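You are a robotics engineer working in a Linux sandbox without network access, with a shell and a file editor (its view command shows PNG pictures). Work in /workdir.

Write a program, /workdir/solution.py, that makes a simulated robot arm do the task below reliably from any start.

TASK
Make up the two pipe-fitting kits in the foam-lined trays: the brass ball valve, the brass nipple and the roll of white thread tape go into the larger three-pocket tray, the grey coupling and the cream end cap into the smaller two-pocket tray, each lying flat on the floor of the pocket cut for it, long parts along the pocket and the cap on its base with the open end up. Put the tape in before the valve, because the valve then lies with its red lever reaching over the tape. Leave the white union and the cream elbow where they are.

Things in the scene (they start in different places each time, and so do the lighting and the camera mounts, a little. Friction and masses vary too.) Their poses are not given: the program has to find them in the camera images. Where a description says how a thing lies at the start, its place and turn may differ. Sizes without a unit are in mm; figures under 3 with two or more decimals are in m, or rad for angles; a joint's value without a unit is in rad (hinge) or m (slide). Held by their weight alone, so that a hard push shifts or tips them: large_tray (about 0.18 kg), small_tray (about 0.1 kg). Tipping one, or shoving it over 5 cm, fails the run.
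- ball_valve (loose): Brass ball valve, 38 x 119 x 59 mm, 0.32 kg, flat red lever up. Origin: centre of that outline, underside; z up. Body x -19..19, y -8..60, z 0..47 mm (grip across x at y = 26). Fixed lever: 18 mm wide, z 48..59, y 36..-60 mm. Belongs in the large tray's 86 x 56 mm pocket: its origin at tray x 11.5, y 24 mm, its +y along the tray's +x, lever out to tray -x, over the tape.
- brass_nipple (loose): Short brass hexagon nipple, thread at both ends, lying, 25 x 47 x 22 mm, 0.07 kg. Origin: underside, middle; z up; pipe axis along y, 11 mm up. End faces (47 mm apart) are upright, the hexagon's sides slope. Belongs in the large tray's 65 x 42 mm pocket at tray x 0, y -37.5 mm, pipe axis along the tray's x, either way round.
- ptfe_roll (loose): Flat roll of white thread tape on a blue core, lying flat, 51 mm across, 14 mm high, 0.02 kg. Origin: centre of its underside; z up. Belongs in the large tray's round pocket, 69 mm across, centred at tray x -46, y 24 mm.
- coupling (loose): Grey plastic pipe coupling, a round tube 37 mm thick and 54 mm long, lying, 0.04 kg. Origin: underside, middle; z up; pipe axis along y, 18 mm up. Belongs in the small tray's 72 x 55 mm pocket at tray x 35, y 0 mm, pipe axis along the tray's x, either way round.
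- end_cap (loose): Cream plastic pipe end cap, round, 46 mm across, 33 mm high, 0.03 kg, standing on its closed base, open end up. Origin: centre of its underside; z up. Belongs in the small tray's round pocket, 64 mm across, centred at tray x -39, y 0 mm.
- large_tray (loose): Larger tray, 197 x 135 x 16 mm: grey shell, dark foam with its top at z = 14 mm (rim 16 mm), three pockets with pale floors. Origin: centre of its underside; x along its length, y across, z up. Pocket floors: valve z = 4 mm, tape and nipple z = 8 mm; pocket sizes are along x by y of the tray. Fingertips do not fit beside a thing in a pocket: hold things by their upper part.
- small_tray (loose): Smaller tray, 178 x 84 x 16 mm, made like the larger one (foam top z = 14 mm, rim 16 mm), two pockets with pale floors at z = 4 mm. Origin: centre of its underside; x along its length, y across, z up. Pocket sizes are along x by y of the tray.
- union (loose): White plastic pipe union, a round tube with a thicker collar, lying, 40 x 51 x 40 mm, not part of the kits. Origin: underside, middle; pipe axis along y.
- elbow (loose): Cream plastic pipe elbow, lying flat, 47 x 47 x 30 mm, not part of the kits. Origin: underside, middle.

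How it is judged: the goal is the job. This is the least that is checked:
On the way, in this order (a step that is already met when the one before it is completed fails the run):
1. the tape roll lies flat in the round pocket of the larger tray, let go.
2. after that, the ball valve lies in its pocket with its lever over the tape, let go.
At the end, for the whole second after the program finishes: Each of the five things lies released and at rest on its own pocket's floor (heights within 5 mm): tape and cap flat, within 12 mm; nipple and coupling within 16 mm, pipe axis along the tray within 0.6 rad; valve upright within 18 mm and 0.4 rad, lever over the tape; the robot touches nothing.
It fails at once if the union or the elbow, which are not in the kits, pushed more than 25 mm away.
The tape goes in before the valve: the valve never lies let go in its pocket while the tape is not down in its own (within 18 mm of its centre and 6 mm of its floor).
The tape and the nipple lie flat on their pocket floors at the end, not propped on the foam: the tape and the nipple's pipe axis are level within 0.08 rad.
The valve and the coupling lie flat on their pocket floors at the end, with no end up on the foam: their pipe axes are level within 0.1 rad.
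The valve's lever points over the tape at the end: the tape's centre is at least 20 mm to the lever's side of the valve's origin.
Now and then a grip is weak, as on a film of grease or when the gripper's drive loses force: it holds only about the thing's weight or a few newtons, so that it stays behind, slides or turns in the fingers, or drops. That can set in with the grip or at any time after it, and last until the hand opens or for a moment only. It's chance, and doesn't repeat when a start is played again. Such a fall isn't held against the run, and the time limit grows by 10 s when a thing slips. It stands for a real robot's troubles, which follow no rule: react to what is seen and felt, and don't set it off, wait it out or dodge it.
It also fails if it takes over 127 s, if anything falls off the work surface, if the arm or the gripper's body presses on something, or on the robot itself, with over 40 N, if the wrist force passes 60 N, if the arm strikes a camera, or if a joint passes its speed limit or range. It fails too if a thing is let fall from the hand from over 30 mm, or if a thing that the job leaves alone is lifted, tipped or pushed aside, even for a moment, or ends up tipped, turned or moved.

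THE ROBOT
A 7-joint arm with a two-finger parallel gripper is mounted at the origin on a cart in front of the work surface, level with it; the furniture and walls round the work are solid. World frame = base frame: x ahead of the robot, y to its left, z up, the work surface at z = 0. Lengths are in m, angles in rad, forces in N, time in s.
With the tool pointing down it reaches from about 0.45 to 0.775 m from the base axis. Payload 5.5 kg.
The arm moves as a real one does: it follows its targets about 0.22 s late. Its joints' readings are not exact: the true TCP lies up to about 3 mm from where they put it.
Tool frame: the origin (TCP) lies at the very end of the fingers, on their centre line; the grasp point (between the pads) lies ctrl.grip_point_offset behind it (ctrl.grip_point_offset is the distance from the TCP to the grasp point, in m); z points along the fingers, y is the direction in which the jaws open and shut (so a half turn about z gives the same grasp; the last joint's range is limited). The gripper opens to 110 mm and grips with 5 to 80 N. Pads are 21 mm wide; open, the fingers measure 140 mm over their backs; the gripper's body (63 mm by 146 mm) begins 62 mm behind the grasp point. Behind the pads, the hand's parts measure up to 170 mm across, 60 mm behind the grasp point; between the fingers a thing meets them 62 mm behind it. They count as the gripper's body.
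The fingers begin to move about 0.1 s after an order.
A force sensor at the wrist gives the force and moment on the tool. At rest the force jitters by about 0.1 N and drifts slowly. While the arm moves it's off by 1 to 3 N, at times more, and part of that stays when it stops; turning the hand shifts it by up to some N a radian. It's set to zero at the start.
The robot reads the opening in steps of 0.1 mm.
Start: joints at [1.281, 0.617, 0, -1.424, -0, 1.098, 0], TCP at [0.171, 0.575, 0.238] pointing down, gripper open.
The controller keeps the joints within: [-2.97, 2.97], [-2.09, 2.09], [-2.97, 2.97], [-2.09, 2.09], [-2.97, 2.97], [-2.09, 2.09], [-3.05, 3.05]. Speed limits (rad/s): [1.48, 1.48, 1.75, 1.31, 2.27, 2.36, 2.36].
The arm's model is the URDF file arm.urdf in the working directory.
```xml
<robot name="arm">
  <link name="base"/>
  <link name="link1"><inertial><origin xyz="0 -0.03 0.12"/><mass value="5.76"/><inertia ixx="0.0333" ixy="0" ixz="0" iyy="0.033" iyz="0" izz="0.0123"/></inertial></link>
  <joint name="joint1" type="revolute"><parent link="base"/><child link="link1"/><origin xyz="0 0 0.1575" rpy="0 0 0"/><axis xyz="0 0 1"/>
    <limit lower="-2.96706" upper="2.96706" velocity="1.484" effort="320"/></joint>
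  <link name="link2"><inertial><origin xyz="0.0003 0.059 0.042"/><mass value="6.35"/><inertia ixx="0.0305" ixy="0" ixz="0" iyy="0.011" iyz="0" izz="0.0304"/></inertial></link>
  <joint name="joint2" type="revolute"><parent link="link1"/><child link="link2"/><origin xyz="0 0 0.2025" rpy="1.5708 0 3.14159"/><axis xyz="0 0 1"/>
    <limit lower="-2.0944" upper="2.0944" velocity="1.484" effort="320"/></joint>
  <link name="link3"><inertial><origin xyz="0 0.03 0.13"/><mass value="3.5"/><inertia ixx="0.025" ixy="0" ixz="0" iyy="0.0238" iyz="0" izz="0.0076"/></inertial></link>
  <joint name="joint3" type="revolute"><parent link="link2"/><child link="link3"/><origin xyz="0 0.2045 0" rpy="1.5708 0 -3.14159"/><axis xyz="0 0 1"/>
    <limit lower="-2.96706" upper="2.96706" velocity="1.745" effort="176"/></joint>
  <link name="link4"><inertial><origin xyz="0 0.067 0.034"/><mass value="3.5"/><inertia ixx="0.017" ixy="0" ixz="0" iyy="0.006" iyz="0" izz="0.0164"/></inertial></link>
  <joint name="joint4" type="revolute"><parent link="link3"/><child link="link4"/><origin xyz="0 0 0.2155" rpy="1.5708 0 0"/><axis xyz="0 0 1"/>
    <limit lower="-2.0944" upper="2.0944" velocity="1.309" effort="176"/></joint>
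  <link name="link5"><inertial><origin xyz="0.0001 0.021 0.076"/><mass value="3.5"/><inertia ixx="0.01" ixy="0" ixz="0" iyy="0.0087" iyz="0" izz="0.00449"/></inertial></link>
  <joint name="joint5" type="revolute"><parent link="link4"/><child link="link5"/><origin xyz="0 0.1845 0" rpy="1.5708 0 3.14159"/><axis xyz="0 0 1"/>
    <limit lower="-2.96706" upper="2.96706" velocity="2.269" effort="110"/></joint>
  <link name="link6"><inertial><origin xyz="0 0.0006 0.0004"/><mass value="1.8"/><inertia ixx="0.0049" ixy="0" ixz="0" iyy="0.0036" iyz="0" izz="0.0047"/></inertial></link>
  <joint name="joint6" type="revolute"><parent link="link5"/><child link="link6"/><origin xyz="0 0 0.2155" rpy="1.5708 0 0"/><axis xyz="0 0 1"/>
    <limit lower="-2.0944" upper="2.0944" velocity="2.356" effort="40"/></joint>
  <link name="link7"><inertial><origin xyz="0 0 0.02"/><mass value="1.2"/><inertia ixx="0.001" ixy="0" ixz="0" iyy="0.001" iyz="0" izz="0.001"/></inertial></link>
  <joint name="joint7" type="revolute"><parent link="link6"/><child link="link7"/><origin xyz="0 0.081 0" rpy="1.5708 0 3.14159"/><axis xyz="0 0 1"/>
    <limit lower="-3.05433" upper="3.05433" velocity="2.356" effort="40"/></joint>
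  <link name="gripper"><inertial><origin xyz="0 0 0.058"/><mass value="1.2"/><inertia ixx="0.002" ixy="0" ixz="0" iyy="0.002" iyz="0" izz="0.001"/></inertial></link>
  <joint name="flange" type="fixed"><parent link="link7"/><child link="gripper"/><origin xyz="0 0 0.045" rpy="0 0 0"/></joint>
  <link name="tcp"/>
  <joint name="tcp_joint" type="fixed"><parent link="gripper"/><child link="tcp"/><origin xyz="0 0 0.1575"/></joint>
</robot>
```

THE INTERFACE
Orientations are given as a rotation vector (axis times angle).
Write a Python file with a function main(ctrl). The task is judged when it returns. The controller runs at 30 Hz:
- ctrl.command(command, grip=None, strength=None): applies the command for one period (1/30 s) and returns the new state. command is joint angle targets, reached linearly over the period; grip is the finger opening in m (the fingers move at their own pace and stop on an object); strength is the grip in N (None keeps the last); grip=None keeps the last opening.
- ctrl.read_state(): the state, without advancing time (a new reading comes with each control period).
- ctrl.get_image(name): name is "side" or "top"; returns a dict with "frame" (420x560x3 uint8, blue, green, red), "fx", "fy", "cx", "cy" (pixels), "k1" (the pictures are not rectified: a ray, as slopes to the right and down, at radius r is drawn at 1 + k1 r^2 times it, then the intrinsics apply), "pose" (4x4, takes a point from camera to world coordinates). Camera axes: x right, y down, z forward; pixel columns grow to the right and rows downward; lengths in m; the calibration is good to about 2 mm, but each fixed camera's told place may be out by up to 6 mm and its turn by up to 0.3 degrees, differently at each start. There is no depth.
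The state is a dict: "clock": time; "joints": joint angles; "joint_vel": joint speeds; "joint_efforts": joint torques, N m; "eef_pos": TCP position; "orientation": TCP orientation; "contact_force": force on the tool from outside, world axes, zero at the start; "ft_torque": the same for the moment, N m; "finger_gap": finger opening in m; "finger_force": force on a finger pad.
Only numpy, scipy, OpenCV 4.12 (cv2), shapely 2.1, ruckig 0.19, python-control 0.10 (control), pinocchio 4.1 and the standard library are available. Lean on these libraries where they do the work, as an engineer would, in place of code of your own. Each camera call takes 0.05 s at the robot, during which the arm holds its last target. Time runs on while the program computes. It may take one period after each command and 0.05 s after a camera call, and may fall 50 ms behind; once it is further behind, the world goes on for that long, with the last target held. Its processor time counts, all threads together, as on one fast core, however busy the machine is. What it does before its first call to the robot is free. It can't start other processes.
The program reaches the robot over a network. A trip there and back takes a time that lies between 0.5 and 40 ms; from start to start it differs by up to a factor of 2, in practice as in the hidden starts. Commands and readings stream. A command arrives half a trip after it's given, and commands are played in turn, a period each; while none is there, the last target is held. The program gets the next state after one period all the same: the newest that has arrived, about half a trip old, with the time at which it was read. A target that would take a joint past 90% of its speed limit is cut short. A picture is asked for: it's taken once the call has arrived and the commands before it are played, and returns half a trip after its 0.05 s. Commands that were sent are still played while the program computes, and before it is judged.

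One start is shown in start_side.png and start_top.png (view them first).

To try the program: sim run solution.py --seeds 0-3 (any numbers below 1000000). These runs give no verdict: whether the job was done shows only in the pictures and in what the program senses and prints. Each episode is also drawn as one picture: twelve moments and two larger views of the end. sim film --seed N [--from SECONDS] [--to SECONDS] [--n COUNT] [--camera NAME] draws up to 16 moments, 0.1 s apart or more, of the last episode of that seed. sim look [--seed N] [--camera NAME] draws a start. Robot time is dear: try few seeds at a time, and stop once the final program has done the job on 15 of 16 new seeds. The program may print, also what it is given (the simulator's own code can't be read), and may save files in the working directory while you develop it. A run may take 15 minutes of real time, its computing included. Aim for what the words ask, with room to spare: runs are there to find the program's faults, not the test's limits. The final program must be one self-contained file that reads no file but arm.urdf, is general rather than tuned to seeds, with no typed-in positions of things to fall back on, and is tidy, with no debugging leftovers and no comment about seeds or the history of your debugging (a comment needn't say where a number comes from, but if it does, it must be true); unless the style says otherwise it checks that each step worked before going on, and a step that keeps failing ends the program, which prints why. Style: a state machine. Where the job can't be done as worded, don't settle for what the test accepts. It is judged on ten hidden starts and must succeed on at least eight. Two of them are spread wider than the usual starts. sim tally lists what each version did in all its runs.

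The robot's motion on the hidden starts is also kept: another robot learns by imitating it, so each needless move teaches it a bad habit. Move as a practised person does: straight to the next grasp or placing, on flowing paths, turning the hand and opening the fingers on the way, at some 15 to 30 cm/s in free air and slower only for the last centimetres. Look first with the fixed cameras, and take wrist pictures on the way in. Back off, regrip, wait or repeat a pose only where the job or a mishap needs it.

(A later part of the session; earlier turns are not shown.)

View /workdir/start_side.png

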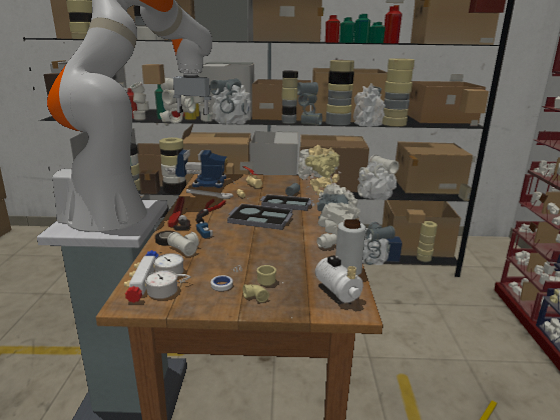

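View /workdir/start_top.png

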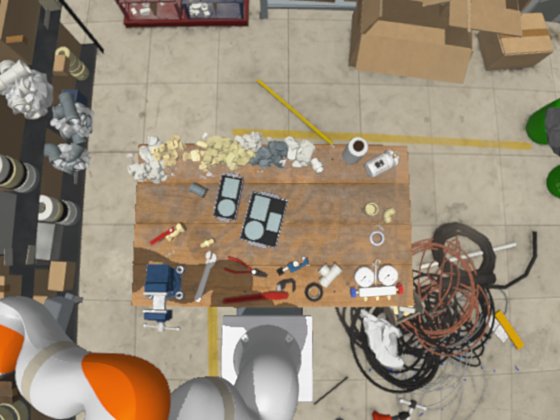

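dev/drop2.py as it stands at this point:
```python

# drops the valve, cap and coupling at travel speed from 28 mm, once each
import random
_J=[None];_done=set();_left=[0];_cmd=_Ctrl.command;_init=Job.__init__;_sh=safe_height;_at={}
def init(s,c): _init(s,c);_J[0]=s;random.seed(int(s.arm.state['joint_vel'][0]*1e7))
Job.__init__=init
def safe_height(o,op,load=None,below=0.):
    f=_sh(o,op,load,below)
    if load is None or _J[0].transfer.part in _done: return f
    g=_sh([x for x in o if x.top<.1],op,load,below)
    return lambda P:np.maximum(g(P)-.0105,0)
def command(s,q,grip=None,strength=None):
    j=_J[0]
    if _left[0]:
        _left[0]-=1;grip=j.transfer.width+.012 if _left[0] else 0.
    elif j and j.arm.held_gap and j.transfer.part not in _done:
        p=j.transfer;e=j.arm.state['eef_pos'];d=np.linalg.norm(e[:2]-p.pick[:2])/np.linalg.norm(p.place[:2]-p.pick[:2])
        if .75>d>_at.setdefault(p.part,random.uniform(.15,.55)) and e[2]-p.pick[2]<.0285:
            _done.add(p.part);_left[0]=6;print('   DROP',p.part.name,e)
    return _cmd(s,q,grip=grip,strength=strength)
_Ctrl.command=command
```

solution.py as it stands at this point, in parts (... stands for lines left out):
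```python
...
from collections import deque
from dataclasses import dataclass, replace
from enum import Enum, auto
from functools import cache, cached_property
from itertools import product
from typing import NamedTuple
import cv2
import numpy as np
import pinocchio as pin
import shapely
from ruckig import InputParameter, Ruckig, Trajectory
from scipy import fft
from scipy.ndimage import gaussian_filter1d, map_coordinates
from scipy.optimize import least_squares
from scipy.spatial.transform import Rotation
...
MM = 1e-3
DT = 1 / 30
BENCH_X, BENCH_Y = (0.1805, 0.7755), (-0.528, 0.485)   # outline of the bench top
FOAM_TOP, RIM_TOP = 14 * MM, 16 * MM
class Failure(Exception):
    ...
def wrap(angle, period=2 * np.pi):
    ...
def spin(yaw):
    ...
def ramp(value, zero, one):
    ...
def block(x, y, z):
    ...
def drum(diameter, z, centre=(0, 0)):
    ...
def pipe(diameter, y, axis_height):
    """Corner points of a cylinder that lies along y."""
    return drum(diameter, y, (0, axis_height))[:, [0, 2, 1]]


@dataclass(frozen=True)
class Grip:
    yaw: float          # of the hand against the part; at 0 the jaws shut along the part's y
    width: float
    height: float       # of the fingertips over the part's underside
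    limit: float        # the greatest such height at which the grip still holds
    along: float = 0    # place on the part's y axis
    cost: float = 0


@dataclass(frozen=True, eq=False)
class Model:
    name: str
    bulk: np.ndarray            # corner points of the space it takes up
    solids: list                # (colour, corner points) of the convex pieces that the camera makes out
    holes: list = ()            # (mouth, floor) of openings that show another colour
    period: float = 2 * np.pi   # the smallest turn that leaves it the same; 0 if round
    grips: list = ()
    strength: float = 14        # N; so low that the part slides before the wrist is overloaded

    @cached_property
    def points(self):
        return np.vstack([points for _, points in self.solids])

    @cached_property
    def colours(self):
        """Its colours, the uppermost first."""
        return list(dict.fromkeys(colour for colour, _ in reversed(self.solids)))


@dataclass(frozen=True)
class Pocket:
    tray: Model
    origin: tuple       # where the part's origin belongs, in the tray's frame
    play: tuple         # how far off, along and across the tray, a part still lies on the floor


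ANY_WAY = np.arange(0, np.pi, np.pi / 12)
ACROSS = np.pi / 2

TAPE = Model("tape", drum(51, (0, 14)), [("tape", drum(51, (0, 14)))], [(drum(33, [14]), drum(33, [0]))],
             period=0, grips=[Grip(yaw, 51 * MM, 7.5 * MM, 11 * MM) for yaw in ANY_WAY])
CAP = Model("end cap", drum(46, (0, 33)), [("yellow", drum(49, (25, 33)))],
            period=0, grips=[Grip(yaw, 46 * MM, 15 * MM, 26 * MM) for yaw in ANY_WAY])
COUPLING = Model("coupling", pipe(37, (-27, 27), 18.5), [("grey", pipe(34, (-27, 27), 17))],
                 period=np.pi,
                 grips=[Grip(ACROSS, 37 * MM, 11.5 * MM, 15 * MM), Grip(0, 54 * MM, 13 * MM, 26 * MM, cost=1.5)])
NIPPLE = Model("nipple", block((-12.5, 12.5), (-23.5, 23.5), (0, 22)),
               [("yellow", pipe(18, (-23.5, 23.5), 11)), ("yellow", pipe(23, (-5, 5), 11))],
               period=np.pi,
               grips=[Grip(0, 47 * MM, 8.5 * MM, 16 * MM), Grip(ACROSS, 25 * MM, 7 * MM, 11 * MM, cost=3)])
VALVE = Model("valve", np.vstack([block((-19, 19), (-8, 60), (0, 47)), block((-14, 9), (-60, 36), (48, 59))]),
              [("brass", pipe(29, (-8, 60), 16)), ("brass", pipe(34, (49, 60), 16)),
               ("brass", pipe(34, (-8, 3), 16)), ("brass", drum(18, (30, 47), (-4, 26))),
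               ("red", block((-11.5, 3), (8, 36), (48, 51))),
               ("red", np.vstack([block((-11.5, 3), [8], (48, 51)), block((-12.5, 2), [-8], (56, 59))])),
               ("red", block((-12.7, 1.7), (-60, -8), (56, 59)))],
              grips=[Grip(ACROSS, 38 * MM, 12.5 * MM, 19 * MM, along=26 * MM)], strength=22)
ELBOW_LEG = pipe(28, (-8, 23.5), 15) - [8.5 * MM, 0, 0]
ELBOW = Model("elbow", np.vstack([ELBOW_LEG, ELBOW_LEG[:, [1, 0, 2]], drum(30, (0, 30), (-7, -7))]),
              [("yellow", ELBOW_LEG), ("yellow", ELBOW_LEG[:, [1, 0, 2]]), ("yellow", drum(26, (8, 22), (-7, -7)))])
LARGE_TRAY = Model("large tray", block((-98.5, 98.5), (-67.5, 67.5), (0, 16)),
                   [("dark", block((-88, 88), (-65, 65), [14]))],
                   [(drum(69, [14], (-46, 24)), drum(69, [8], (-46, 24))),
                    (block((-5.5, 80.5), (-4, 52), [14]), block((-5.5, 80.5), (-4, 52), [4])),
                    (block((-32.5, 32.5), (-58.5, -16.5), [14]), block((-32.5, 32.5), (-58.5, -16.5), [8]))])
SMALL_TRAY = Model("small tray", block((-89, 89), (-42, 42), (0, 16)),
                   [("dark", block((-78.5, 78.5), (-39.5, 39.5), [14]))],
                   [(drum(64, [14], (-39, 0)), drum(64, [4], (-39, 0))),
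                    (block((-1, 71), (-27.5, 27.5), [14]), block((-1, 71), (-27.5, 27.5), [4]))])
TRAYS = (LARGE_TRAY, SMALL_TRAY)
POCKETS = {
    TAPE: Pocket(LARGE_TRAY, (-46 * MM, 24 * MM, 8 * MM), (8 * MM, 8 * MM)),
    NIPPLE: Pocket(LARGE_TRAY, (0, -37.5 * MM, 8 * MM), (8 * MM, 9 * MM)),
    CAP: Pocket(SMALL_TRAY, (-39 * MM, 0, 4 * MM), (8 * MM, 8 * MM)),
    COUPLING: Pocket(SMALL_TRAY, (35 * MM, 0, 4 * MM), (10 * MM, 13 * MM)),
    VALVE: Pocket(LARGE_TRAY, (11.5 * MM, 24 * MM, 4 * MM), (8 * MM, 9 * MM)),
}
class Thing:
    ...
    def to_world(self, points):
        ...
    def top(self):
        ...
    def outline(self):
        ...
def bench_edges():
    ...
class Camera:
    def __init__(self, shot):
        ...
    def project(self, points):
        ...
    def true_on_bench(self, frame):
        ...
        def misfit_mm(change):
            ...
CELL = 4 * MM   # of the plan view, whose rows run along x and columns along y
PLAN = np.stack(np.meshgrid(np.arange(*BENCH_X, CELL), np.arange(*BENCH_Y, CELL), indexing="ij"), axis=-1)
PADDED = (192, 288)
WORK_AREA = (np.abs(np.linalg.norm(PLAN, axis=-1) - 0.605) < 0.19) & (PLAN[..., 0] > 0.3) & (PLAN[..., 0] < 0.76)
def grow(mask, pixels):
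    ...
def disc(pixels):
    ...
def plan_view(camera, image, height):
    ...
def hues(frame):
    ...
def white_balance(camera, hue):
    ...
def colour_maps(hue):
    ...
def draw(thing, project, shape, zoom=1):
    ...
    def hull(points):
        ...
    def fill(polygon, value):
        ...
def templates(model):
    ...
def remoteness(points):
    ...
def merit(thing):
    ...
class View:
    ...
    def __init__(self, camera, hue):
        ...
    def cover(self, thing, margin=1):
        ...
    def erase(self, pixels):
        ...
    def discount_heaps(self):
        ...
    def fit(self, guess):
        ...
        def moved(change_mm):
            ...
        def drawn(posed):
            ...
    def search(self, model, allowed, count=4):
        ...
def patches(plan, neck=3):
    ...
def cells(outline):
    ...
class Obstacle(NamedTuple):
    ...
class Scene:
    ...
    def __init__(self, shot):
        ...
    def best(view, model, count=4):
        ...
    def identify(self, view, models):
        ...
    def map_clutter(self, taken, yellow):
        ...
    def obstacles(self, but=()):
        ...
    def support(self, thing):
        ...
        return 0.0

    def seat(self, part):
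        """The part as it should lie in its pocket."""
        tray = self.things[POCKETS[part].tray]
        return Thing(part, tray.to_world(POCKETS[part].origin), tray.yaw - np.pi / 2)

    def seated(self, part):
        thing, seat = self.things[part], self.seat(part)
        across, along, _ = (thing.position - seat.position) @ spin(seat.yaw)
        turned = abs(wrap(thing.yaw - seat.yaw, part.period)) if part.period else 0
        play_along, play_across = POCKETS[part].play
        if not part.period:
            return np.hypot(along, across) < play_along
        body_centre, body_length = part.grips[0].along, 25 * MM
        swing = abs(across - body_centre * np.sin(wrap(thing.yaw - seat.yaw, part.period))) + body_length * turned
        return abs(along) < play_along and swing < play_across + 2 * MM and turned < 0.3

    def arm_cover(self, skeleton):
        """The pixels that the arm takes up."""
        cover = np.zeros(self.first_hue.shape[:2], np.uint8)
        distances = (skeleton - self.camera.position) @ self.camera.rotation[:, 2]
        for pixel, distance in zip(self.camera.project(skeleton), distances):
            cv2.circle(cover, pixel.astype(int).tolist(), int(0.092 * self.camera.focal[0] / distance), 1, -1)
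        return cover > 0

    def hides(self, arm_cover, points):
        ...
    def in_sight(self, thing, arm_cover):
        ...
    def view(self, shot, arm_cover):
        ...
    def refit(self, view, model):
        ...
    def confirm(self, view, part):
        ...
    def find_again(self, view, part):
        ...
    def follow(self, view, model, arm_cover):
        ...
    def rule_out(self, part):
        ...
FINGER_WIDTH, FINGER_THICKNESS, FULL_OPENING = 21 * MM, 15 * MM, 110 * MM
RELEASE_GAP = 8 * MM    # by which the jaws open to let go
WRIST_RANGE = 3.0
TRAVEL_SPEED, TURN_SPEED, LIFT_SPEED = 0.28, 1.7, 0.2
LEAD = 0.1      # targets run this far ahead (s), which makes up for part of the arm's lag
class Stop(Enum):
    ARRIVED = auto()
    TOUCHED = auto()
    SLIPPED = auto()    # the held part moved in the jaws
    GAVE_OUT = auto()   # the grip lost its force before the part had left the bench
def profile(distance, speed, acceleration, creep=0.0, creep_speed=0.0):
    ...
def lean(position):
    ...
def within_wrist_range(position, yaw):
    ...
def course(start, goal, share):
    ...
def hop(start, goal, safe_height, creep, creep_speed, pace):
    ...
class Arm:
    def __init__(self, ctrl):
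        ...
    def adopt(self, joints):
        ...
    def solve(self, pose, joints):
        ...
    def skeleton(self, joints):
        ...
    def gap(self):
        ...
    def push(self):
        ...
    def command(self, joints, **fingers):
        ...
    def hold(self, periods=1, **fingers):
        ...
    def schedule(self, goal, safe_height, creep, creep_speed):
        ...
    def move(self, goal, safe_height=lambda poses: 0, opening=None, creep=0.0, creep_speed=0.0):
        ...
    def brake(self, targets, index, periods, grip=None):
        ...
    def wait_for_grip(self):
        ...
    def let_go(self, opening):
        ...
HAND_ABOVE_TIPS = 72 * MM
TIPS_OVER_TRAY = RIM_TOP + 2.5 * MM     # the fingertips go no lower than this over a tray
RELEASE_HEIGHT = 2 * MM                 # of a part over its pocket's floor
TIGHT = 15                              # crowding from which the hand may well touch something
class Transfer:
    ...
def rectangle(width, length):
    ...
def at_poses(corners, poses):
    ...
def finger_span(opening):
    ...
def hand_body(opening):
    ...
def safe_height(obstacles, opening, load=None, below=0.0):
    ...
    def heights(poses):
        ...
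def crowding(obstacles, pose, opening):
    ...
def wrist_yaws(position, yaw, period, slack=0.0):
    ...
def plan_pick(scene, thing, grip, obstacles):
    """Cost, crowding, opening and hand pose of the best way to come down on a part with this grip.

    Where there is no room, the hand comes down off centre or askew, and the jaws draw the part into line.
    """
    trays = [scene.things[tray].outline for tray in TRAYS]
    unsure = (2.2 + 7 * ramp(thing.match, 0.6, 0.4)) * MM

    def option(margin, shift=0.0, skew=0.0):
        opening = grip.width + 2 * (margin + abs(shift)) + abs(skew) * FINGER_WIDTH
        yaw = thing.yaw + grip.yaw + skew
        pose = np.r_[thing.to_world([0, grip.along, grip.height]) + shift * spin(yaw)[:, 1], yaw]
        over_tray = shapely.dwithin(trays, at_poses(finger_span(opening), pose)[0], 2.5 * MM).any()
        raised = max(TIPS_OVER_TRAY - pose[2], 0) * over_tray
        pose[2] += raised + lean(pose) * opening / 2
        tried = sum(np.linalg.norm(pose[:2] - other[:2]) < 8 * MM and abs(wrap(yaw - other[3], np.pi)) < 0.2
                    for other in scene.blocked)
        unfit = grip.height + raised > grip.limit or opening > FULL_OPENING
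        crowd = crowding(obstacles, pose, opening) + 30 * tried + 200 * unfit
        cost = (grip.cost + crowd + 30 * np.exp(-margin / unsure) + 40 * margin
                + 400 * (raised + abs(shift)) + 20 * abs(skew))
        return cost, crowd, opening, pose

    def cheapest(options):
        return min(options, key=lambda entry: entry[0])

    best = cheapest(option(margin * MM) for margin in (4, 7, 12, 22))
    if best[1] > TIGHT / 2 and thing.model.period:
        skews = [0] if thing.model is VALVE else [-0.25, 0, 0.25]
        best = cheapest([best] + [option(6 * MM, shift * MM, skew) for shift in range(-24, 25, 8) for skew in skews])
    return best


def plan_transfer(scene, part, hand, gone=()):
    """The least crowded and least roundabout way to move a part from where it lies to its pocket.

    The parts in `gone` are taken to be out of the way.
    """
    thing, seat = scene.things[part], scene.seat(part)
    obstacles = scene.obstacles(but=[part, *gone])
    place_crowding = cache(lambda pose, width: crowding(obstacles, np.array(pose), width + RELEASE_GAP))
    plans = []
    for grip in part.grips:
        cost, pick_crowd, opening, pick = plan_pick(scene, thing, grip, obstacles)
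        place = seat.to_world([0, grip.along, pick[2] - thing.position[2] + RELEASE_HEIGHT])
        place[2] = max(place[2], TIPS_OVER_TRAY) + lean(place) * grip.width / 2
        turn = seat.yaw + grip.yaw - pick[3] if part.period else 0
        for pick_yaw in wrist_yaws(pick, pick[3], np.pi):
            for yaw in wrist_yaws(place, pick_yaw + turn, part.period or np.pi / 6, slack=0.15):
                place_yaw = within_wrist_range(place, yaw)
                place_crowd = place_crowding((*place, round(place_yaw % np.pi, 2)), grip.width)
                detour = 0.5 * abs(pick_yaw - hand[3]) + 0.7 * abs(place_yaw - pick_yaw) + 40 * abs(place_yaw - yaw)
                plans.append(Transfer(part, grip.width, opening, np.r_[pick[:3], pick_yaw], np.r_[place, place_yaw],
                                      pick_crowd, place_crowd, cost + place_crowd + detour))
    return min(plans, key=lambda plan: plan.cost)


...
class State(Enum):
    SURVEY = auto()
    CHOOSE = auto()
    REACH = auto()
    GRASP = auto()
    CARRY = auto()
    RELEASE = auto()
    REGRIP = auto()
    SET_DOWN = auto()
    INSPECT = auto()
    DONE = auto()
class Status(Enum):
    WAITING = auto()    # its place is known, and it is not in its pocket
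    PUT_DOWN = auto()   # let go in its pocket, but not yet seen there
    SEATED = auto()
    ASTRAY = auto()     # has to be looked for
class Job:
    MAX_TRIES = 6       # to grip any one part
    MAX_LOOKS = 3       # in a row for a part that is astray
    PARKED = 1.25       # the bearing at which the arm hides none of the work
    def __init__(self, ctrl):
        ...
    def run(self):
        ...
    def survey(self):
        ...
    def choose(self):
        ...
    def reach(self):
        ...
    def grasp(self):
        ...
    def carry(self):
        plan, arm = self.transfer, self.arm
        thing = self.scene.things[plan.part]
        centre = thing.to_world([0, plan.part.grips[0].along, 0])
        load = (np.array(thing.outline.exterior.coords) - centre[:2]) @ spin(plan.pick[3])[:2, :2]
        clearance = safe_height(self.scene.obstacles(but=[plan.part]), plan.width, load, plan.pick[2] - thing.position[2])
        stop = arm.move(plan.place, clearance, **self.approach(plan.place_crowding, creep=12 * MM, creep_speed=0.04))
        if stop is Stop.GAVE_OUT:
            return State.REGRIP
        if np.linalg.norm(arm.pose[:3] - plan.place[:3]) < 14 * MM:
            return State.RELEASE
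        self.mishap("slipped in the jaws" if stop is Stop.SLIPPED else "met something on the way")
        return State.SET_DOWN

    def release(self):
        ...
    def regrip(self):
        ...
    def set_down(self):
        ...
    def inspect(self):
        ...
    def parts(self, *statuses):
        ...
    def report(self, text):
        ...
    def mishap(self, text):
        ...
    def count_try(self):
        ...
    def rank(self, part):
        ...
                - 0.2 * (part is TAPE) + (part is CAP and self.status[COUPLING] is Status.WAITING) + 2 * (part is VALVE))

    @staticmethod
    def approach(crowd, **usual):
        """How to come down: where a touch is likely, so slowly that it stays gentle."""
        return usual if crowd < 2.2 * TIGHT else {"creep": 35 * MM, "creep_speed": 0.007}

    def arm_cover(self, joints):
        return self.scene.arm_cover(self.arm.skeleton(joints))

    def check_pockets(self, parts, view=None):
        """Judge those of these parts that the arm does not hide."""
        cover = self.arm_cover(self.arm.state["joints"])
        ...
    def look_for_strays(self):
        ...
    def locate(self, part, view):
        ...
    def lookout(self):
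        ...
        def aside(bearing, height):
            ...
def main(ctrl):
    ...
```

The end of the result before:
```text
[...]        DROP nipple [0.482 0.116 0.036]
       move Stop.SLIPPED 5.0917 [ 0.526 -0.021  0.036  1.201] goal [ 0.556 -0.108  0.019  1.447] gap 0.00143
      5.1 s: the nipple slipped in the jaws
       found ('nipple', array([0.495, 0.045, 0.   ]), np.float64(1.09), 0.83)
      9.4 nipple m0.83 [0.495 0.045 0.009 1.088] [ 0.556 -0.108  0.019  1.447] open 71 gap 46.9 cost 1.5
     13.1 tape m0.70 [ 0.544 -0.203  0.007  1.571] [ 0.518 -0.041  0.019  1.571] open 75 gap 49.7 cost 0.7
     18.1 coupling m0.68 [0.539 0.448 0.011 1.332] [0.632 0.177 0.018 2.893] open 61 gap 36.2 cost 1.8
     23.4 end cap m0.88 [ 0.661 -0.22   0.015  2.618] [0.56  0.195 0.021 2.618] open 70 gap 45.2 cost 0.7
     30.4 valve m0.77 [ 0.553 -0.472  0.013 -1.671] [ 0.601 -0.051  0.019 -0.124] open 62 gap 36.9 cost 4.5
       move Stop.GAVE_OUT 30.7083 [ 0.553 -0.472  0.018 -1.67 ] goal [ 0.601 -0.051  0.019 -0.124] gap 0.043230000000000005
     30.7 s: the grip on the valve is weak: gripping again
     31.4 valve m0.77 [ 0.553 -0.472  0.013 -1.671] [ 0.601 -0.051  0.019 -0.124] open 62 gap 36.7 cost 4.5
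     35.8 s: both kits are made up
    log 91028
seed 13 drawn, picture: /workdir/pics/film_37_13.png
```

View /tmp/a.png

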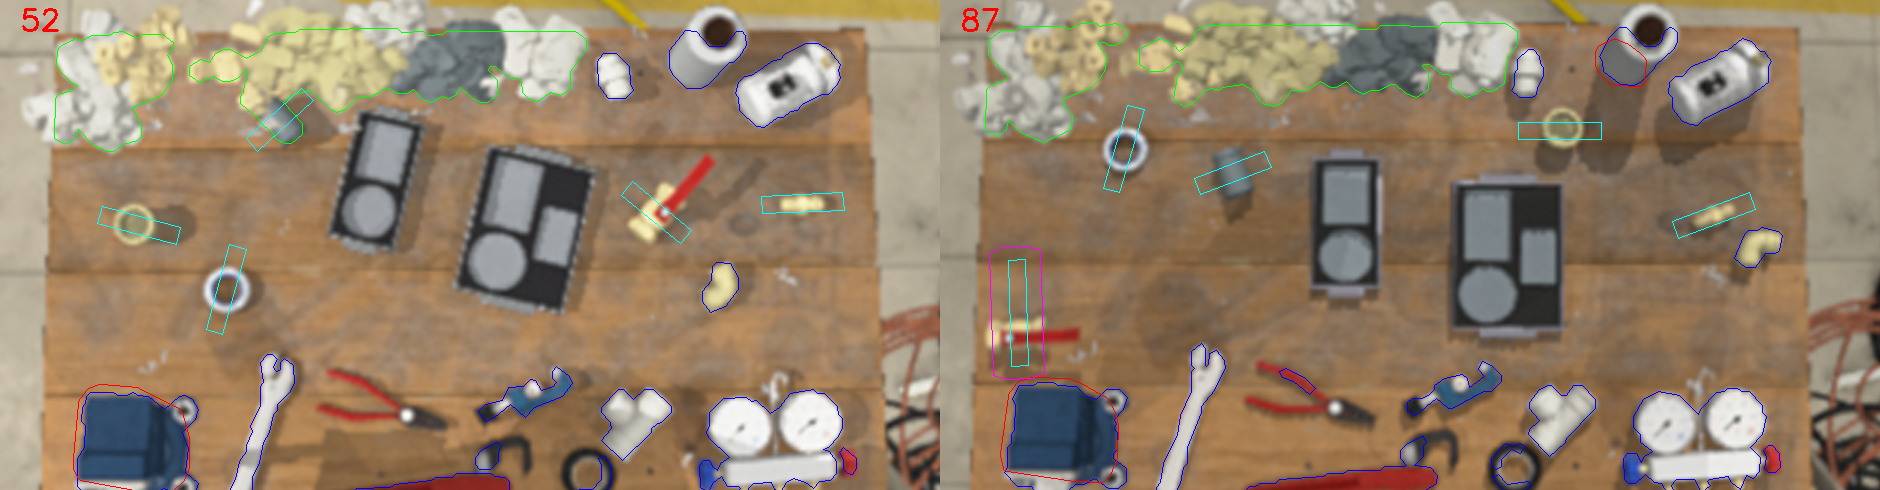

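```bash
cd /workdir; python3 - <<'E'
s=open('solution.py').read()
def rep(a,b):
    global s
    assert s.count(a)==1,a
    s=s.replace(a,b)
def between(a,b,new):
    global s
    i=s.index(a);j=s.index(b,i);s=s[:i]+new+s[j:]
rep("def option(margin, shift=0.0, skew=0.0):","def option(margin, shift=0.0, slide=0.0, skew=0.0):")
rep("+ shift * spin(yaw)[:, 1], yaw]","+ spin(yaw) @ [slide, shift, 0], yaw]")
rep("(raised + abs(shift))","(raised + abs(shift) + abs(slide))")
between("        skews = [0] if","    return best",'''        skews = [0] if thing.model is VALVE else [-0.5, -0.25, 0, 0.25, 0.5]
        best = cheapest([best] + [option(6 * MM, slide=slide * MM) for slide in (-4, 4)]
                        + [option(6 * MM, shift * MM, skew=skew) for shift in range(-24, 25, 8) for skew in skews])
''')
rep("        turn = seat.yaw + grip.yaw - pick[3] if part.period else 0\n","        skew = pick[3] - thing.yaw - grip.yaw       # the jaws may or may not turn the part by this much\n        turn = seat.yaw - thing.yaw - skew / 2 if part.period else 0\n")
rep("if np.linalg.norm(arm.pose[:3] - plan.place[:3]) < 14 * MM:","if stop is not Stop.SLIPPED and np.linalg.norm(arm.pose[:3] - plan.place[:3]) < 14 * MM:")
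rep("plan.pick[2] - thing.position[2])\n        stop","plan.pick[2] - thing.position[2])\n        stop")
between("    def seated(","    def arm_cover(",'''    def seated(self, part):
        """Whether the part lies so far inside its pocket that no edge of it is on the foam."""
        thing, seat, (play_along, play_across) = self.things[part], self.seat(part), POCKETS[part].play
        centre = [0, part.grips[0].along, 0]
        across, along, _ = (thing.to_world(centre) - seat.to_world(centre)) @ spin(seat.yaw)
        if not part.period:
            return np.hypot(along, across) < play_along
        turned = abs(wrap(thing.yaw - seat.yaw, part.period))
        half_length = part.bulk[:, 1].max() - centre[1]
        return abs(along) < play_along and abs(across) + half_length * turned < play_across + 2 * MM and turned < 0.3

''')
rep("(8 * MM, 9 * MM)),\n    CAP","(8.5 * MM, 8 * MM)),\n    CAP")
open('solution.py','w').write(s)
s=open('dev/drop2.py').read()
s=s.replace("    return lambda P:np.maximum(g(P)-.0105,0)","""    def h(P):
        d=np.linalg.norm(P[:,:2]-P[0,:2],axis=1);a=g(P)-.0105;first=a[(d<.6*d[-1])].max()
        return np.full(len(P),below+.0155) if first<below+.03 and _J[0].transfer.part is not NIPPLE else f(P)
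    return h""").replace(".75>d>",".6>d>").replace("(.15,.55)","(.2,.45)")
open('dev/drop2.py','w').write(s)
E
cat solution.py dev/trace.py dev/drop2.py > dev/run2.py; for s in 6 9 14 16; do sim run dev/run2.py --seeds $s | grep -v -e printed -e "check.*True" -e '^1 run'; done
```

```text
seed 6: ran (43.83 s, 0.94 s of it while the program computed)
  peaks (forces smoothed over 0.04 s; joint_speed as a share of its limit): {'wrist_N': 39.48, 'joint_speed': 0.74}
      3.2 tape m0.69 [0.524 0.286 0.007 1.571] [0.493 0.134 0.019 1.571] open 75 gap 49.6 cost 0.8
      7.4 nipple m0.69 [ 0.602 -0.121  0.009  2.463] [0.535 0.07  0.019 1.513] open 71 gap 46.9 cost 1.7
     12.3 coupling m0.83 [0.417 0.407 0.013 0.376] [ 0.503 -0.045  0.019  1.485] open 78 gap 54.3 cost 3.5
       DROP coupling [0.449 0.24  0.04 ]
       move Stop.SLIPPED 13.975 [0.473 0.109 0.041 1.107] goal [ 0.503 -0.045  0.019  1.485] gap 0.00352
     14.0 s: the coupling slipped in the jaws
       found ('coupling', array([0.483, 0.167, 0.014]), np.float64(2.21), 0.66)
     17.8 coupling m0.64 [0.483 0.166 0.026 0.731] [ 0.503 -0.045  0.019 -0.086] open 61 gap 38.5 cost 1.4
     22.3 end cap m0.88 [ 0.395 -0.304  0.015  0.   ] [ 0.429 -0.038  0.021  0.   ] open 70 gap 45.1 cost 0.7
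       DROP end cap [ 0.404 -0.235  0.042]
       move Stop.SLIPPED 23.6667 [ 0.42  -0.105  0.043 -0.   ] goal [ 0.429 -0.038  0.021  0.   ] gap 0.0099
     23.7 s: the end cap slipped in the jaws
       move Stop.TOUCHED 24.1 [ 0.42  -0.106  0.044  0.   ] goal [ 0.42  -0.105  0.018 -0.   ] gap 0.01001
       found ('end cap', array([ 0.409, -0.126,  0.   ]), np.float64(0.0), 0.79)
     28.1 end cap m0.79 [ 0.409 -0.126  0.015  1.047] [ 0.429 -0.038  0.021  0.524] open 70 gap 45.0 cost 1.9
     32.4 valve m0.79 [ 0.586 -0.248  0.013  0.178] [0.577 0.129 0.019 3.083] open 62 gap 36.7 cost 3.4
       DROP valve [ 0.582 -0.084  0.04 ]
       move Stop.SLIPPED 34.2667 [0.579 0.021 0.04  2.247] goal [0.577 0.129 0.019 3.083] gap 0.01727
     34.3 s: the valve slipped in the jaws
       move Stop.TOUCHED 34.7 [0.579 0.02  0.041 2.241] goal [0.579 0.021 0.018 2.247] gap 0.01727
       found ('valve', array([0.573, 0.02 , 0.   ]), np.float64(3.83), 0.74)
     38.9 valve m0.74 [ 0.589 -0.     0.018  2.259] [0.577 0.129 0.024 3.083] open 62 gap 35.0 cost 3.9
     42.5 s: both kits are made up
    log 75050
seed 6 drawn, picture: /workdir/pics/film_38_6.png
seed 9: ran (35.62 s, 0.99 s of it while the program computed)
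  peaks (forces smoothed over 0.04 s; joint_speed as a share of its limit): {'wrist_N': 19.15, 'joint_speed': 0.66}
      4.1 nipple m0.79 [0.624 0.156 0.009 1.631] [ 0.522 -0.16   0.019  1.707] open 71 gap 46.9 cost 0.9
       move Stop.GAVE_OUT 4.4667 [0.624 0.156 0.014 1.631] goal [ 0.522 -0.16   0.019  1.707] gap 0.05357
      4.5 s: the grip on the nipple is weak: gripping again
      5.2 nipple m0.79 [0.624 0.156 0.009 1.631] [ 0.522 -0.16   0.019  1.707] open 71 gap 46.9 cost 0.9
      9.9 tape m0.70 [ 0.466 -0.359  0.007  1.833] [ 0.468 -0.106  0.019  1.833] open 75 gap 49.8 cost 0.7
     14.5 coupling m0.84 [ 0.608 -0.315  0.011  0.386] [0.588 0.038 0.018 0.207] open 51 gap 36.4 cost 5.1
     19.9 end cap m0.85 [ 0.469 -0.256  0.015 -0.785] [ 0.516  0.023  0.021 -0.262] open 70 gap 45.4 cost 1.5
       DROP end cap [ 0.491 -0.127  0.042]
       move Stop.SLIPPED 21.4833 [ 0.513  0.008  0.041 -0.29 ] goal [ 0.516  0.023  0.021 -0.262] gap 0.00143
     21.5 s: the end cap slipped in the jaws
       found ('end cap', array([0.512, 0.015, 0.004]), np.float64(0.0), 0.86)
     25.9 end cap m0.86 [ 0.512  0.015  0.019 -0.262] [ 0.516  0.023  0.021 -0.262] open 70 gap 45.3 cost 0.6
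       move Stop.TOUCHED 27.1 [ 0.516  0.023  0.034 -0.262] goal [ 0.516  0.023  0.021 -0.262] gap 0.04598
     29.9 valve m0.78 [ 0.535  0.304  0.013 -0.523] [ 0.551 -0.094  0.019  0.136] open 62 gap 36.7 cost 1.9
     34.3 s: both kits are made up
    log 64871
seed 9 drawn, picture: /workdir/pics/film_39_9.png
seed 14: stopped at 37.28 s: the force at the wrist passed 60 N (37.28 s, 1.13 s of it while the program computed)
  peaks (forces smoothed over 0.04 s; joint_speed as a share of its limit): {'wrist_N': 63.59, 'joint_speed': 0.75}
      3.2 tape m0.70 [0.418 0.341 0.008 2.356] [0.494 0.029 0.019 2.356] open 75 gap 49.8 cost 1.1
      8.1 nipple m0.81 [ 0.597 -0.204  0.007  1.231] [ 0.551 -0.023  0.018  0.18 ] open 49 gap 23.8 cost 4.9
     12.9 coupling m0.85 [ 0.476 -0.342  0.011 -0.184] [0.559 0.173 0.018 0.104] open 61 gap 36.3 cost 1.0
     19.5 end cap m0.88 [ 0.613 -0.333  0.015  0.   ] [0.486 0.165 0.021 0.   ] open 70 gap 45.3 cost 0.7
     25.5 valve m0.76 [ 0.578 -0.134  0.013 -0.114] [ 0.577  0.044  0.019 -2.923] open 62 gap 36.7 cost 4.9
       DROP valve [ 0.577 -0.072  0.04 ]
       move Stop.SLIPPED 27.2 [ 0.577 -0.02   0.04  -1.909] goal [ 0.577  0.044  0.019 -2.923] gap 0.03157
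     27.2 s: the valve slipped in the jaws
       move Stop.TOUCHED 27.7 [ 0.577 -0.02   0.041 -1.906] goal [ 0.577 -0.02   0.018 -1.909] gap 0.03157
       found ('valve', array([ 0.574, -0.085,  0.   ]), np.float64(-0.07), 0.59)
       check tape False m0.21 [-1.9  2.2] turn 0.00
     29.7 s: the tape is not seen lying in its pocket
       found ('tape', array([0.489, 0.045, 0.011]), np.float64(0.0), 0.48)
       check nipple False m0.21 [-4.8 -0.8] turn -0.94
     29.7 s: the nipple is not seen lying in its pocket
       found ('nipple', array([ 0.539, -0.001,  0.014]), np.float64(1.99), 0.78)
       found ('tape', array([0.489, 0.045, 0.011]), np.float64(0.0), 0.52)
     36.3 tape m0.52 [ 0.489  0.045  0.019 -1.047] [ 0.494  0.029  0.019 -1.047] open 95 gap 48.7 cost 1.7
       DROP tape [0.492 0.037 0.031]
    log 67015
seed 14 drawn, picture: /workdir/pics/film_40_14.png
seed 16: ran (112.1 s, 2.52 s of it while the program computed)
  peaks (forces smoothed over 0.04 s; joint_speed as a share of its limit): {'wrist_N': 48.86, 'joint_speed': 0.66}
      3.1 tape m0.70 [0.55  0.357 0.007 1.309] [ 0.533 -0.154  0.018  1.309] open 75 gap 49.4 cost 0.6
      8.7 coupling m0.84 [ 0.61  -0.314  0.013 -0.331] [ 0.546  0.007  0.019 -1.393] open 68 gap 54.3 cost 5.1
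       DROP coupling [ 0.596 -0.24   0.04 ]
       move Stop.SLIPPED 10.0583 [ 0.566 -0.099  0.041 -1.043] goal [ 0.546  0.007  0.019 -1.393] gap 0.0020900000000000003
     10.1 s: the coupling slipped in the jaws
       found ('coupling', array([ 0.6  , -0.152,  0.004]), np.float64(1.64), 0.74)
     14.4 coupling m0.74 [ 0.6   -0.152  0.018  0.068] [0.546 0.007 0.021 0.177] open 61 gap 36.2 cost 2.4
     18.7 end cap m0.86 [0.544 0.222 0.015 0.262] [ 0.473 -0.006  0.021  0.262] open 70 gap 45.1 cost 0.7
       DROP end cap [0.522 0.149 0.042]
       move Stop.SLIPPED 20.0833 [0.479 0.016 0.042 0.262] goal [ 0.473 -0.006  0.021  0.262] gap 0.00143
     20.1 s: the end cap slipped in the jaws
       found ('end cap', array([0.501, 0.091, 0.   ]), np.float64(0.0), 0.85)
     24.6 end cap m0.85 [0.501 0.091 0.015 1.309] [ 0.473 -0.006  0.021  0.262] open 70 gap 45.2 cost 1.9
     29.4 nipple m0.80 [ 0.461 -0.384  0.009  0.706] [ 0.575 -0.219  0.019  1.496] open 71 gap 47.1 cost 1.4
     34.4 valve m0.71 [ 0.452 -0.279  0.019 -0.79 ] [ 0.617 -0.16   0.025 -0.075] open 62 gap 35.1 cost 5.3
       DROP valve [ 0.492 -0.25   0.046]
       move Stop.SLIPPED 35.7333 [ 0.602 -0.17   0.045 -0.138] goal [ 0.617 -0.16   0.025 -0.075] gap 0.02376
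     35.7 s: the valve slipped in the jaws
       move Stop.TOUCHED 36.1667 [ 0.601 -0.171  0.047 -0.141] goal [ 0.602 -0.17   0.018 -0.138] gap 0.02376
       move Stop.TOUCHED 36.7667 [ 0.601 -0.171  0.049 -0.141] goal [ 0.452 -0.295  0.13  -0.141] gap 0.04598
       found ('valve', array([ 0.366, -0.314,  0.   ]), np.float64(4.99), 0.42)
       found ('valve', array([ 0.571, -0.165,  0.009]), np.float64(4.45), 0.55)
       check tape False m0.04 [1.5 3.1] turn 0.00
     39.8 s: the tape is not seen lying in its pocket
       found ('tape', array([ 0.572, -0.109,  0.   ]), np.float64(0.0), 0.44)
       check nipple False m0.00 [1.5 1.2] turn -0.09
     39.8 s: the nipple is not seen lying in its pocket
       found ('nipple', array([ 0.634, -0.155,  0.004]), np.float64(1.39), 0.8)
     43.8 nipple m0.80 [ 0.634 -0.155  0.018  1.142] [ 0.575 -0.219  0.025  1.371] open 64 gap 47.5 cost 42.2
     53.0 tape m0.44 [ 0.572 -0.109  0.018  1.309] [ 0.533 -0.154  0.028 -0.262] open 95 gap 46.4 cost 433.6
       move Stop.TOUCHED 53.3333 [ 0.572 -0.109  0.021  1.309] goal [ 0.533 -0.154  0.028 -0.262] gap 0.02662
     53.3 s: the tape met something on the way
       found ('tape', array([ 0.566, -0.109,  0.   ]), np.float64(0.0), 0.43)
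       found ('tape', array([ 0.566, -0.109,  0.   ]), np.float64(0.0), 0.43)
     66.5 tape m0.43 [ 0.566 -0.109  0.018  1.309] [ 0.533 -0.154  0.028 -0.262] open 95 gap 46.5 cost 436.8
       move Stop.SLIPPED 66.9417 [ 0.566 -0.109  0.023  1.309] goal [ 0.533 -0.154  0.028 -0.262] gap 0.03179
     66.9 s: the tape slipped in the jaws
       found ('tape', array([ 0.562, -0.106,  0.   ]), np.float64(0.0), 0.41)
       found ('tape', array([ 0.563, -0.106,  0.   ]), np.float64(0.0), 0.42)
     79.6 tape m0.42 [ 0.563 -0.106  0.018  1.047] [ 0.533 -0.154  0.028 -0.524] open 95 gap 45.2 cost 454.5
       move Stop.TOUCHED 79.9333 [ 0.563 -0.106  0.021  1.047] goal [ 0.533 -0.154  0.028 -0.524] gap 0.0286
     79.9 s: the tape met something on the way
       move Stop.TOUCHED 80.3667 [ 0.563 -0.106  0.023  1.047] goal [ 0.563 -0.106  0.018  1.047] gap 0.02871
       found ('tape', array([ 0.562, -0.106,  0.   ]), np.float64(0.0), 0.43)
       found ('tape', array([ 0.562, -0.106,  0.   ]), np.float64(0.0), 0.43)
     92.8 tape m0.43 [ 0.562 -0.106  0.018  1.047] [ 0.533 -0.154  0.028 -0.524] open 95 gap 46.6 cost 454.3
       move Stop.TOUCHED 93.1833 [ 0.562 -0.106  0.021  1.047] goal [ 0.533 -0.154  0.028 -0.524] gap 0.02673
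     93.2 s: the tape met something on the way
       found ('tape', array([ 0.562, -0.105,  0.   ]), np.float64(0.0), 0.42)
       found ('tape', array([ 0.562, -0.106,  0.   ]), np.float64(0.0), 0.42)
    105.8 tape m0.42 [ 0.562 -0.106  0.018  1.047] [ 0.533 -0.154  0.028 -0.524] open 95 gap 44.5 cost 454.4
       move Stop.TOUCHED 106.1167 [ 0.562 -0.106  0.021  1.047] goal [ 0.533 -0.154  0.028 -0.524] gap 0.030690000000000002
    106.1 s: the tape met something on the way
       move Stop.TOUCHED 106.55 [ 0.562 -0.106  0.023  1.047] goal [ 0.562 -0.106  0.018  1.047] gap 0.030690000000000002
       found ('tape', array([ 0.562, -0.106,  0.   ]), np.float64(0.0), 0.42)
       found ('tape', array([ 0.562, -0.106,  0.   ]), np.float64(0.0), 0.42)
    110.6 s: stopped: the tape is not in its pocket after 6 tries
    log 64724
seed 16 drawn, picture: /workdir/pics/film_41_16.png
```

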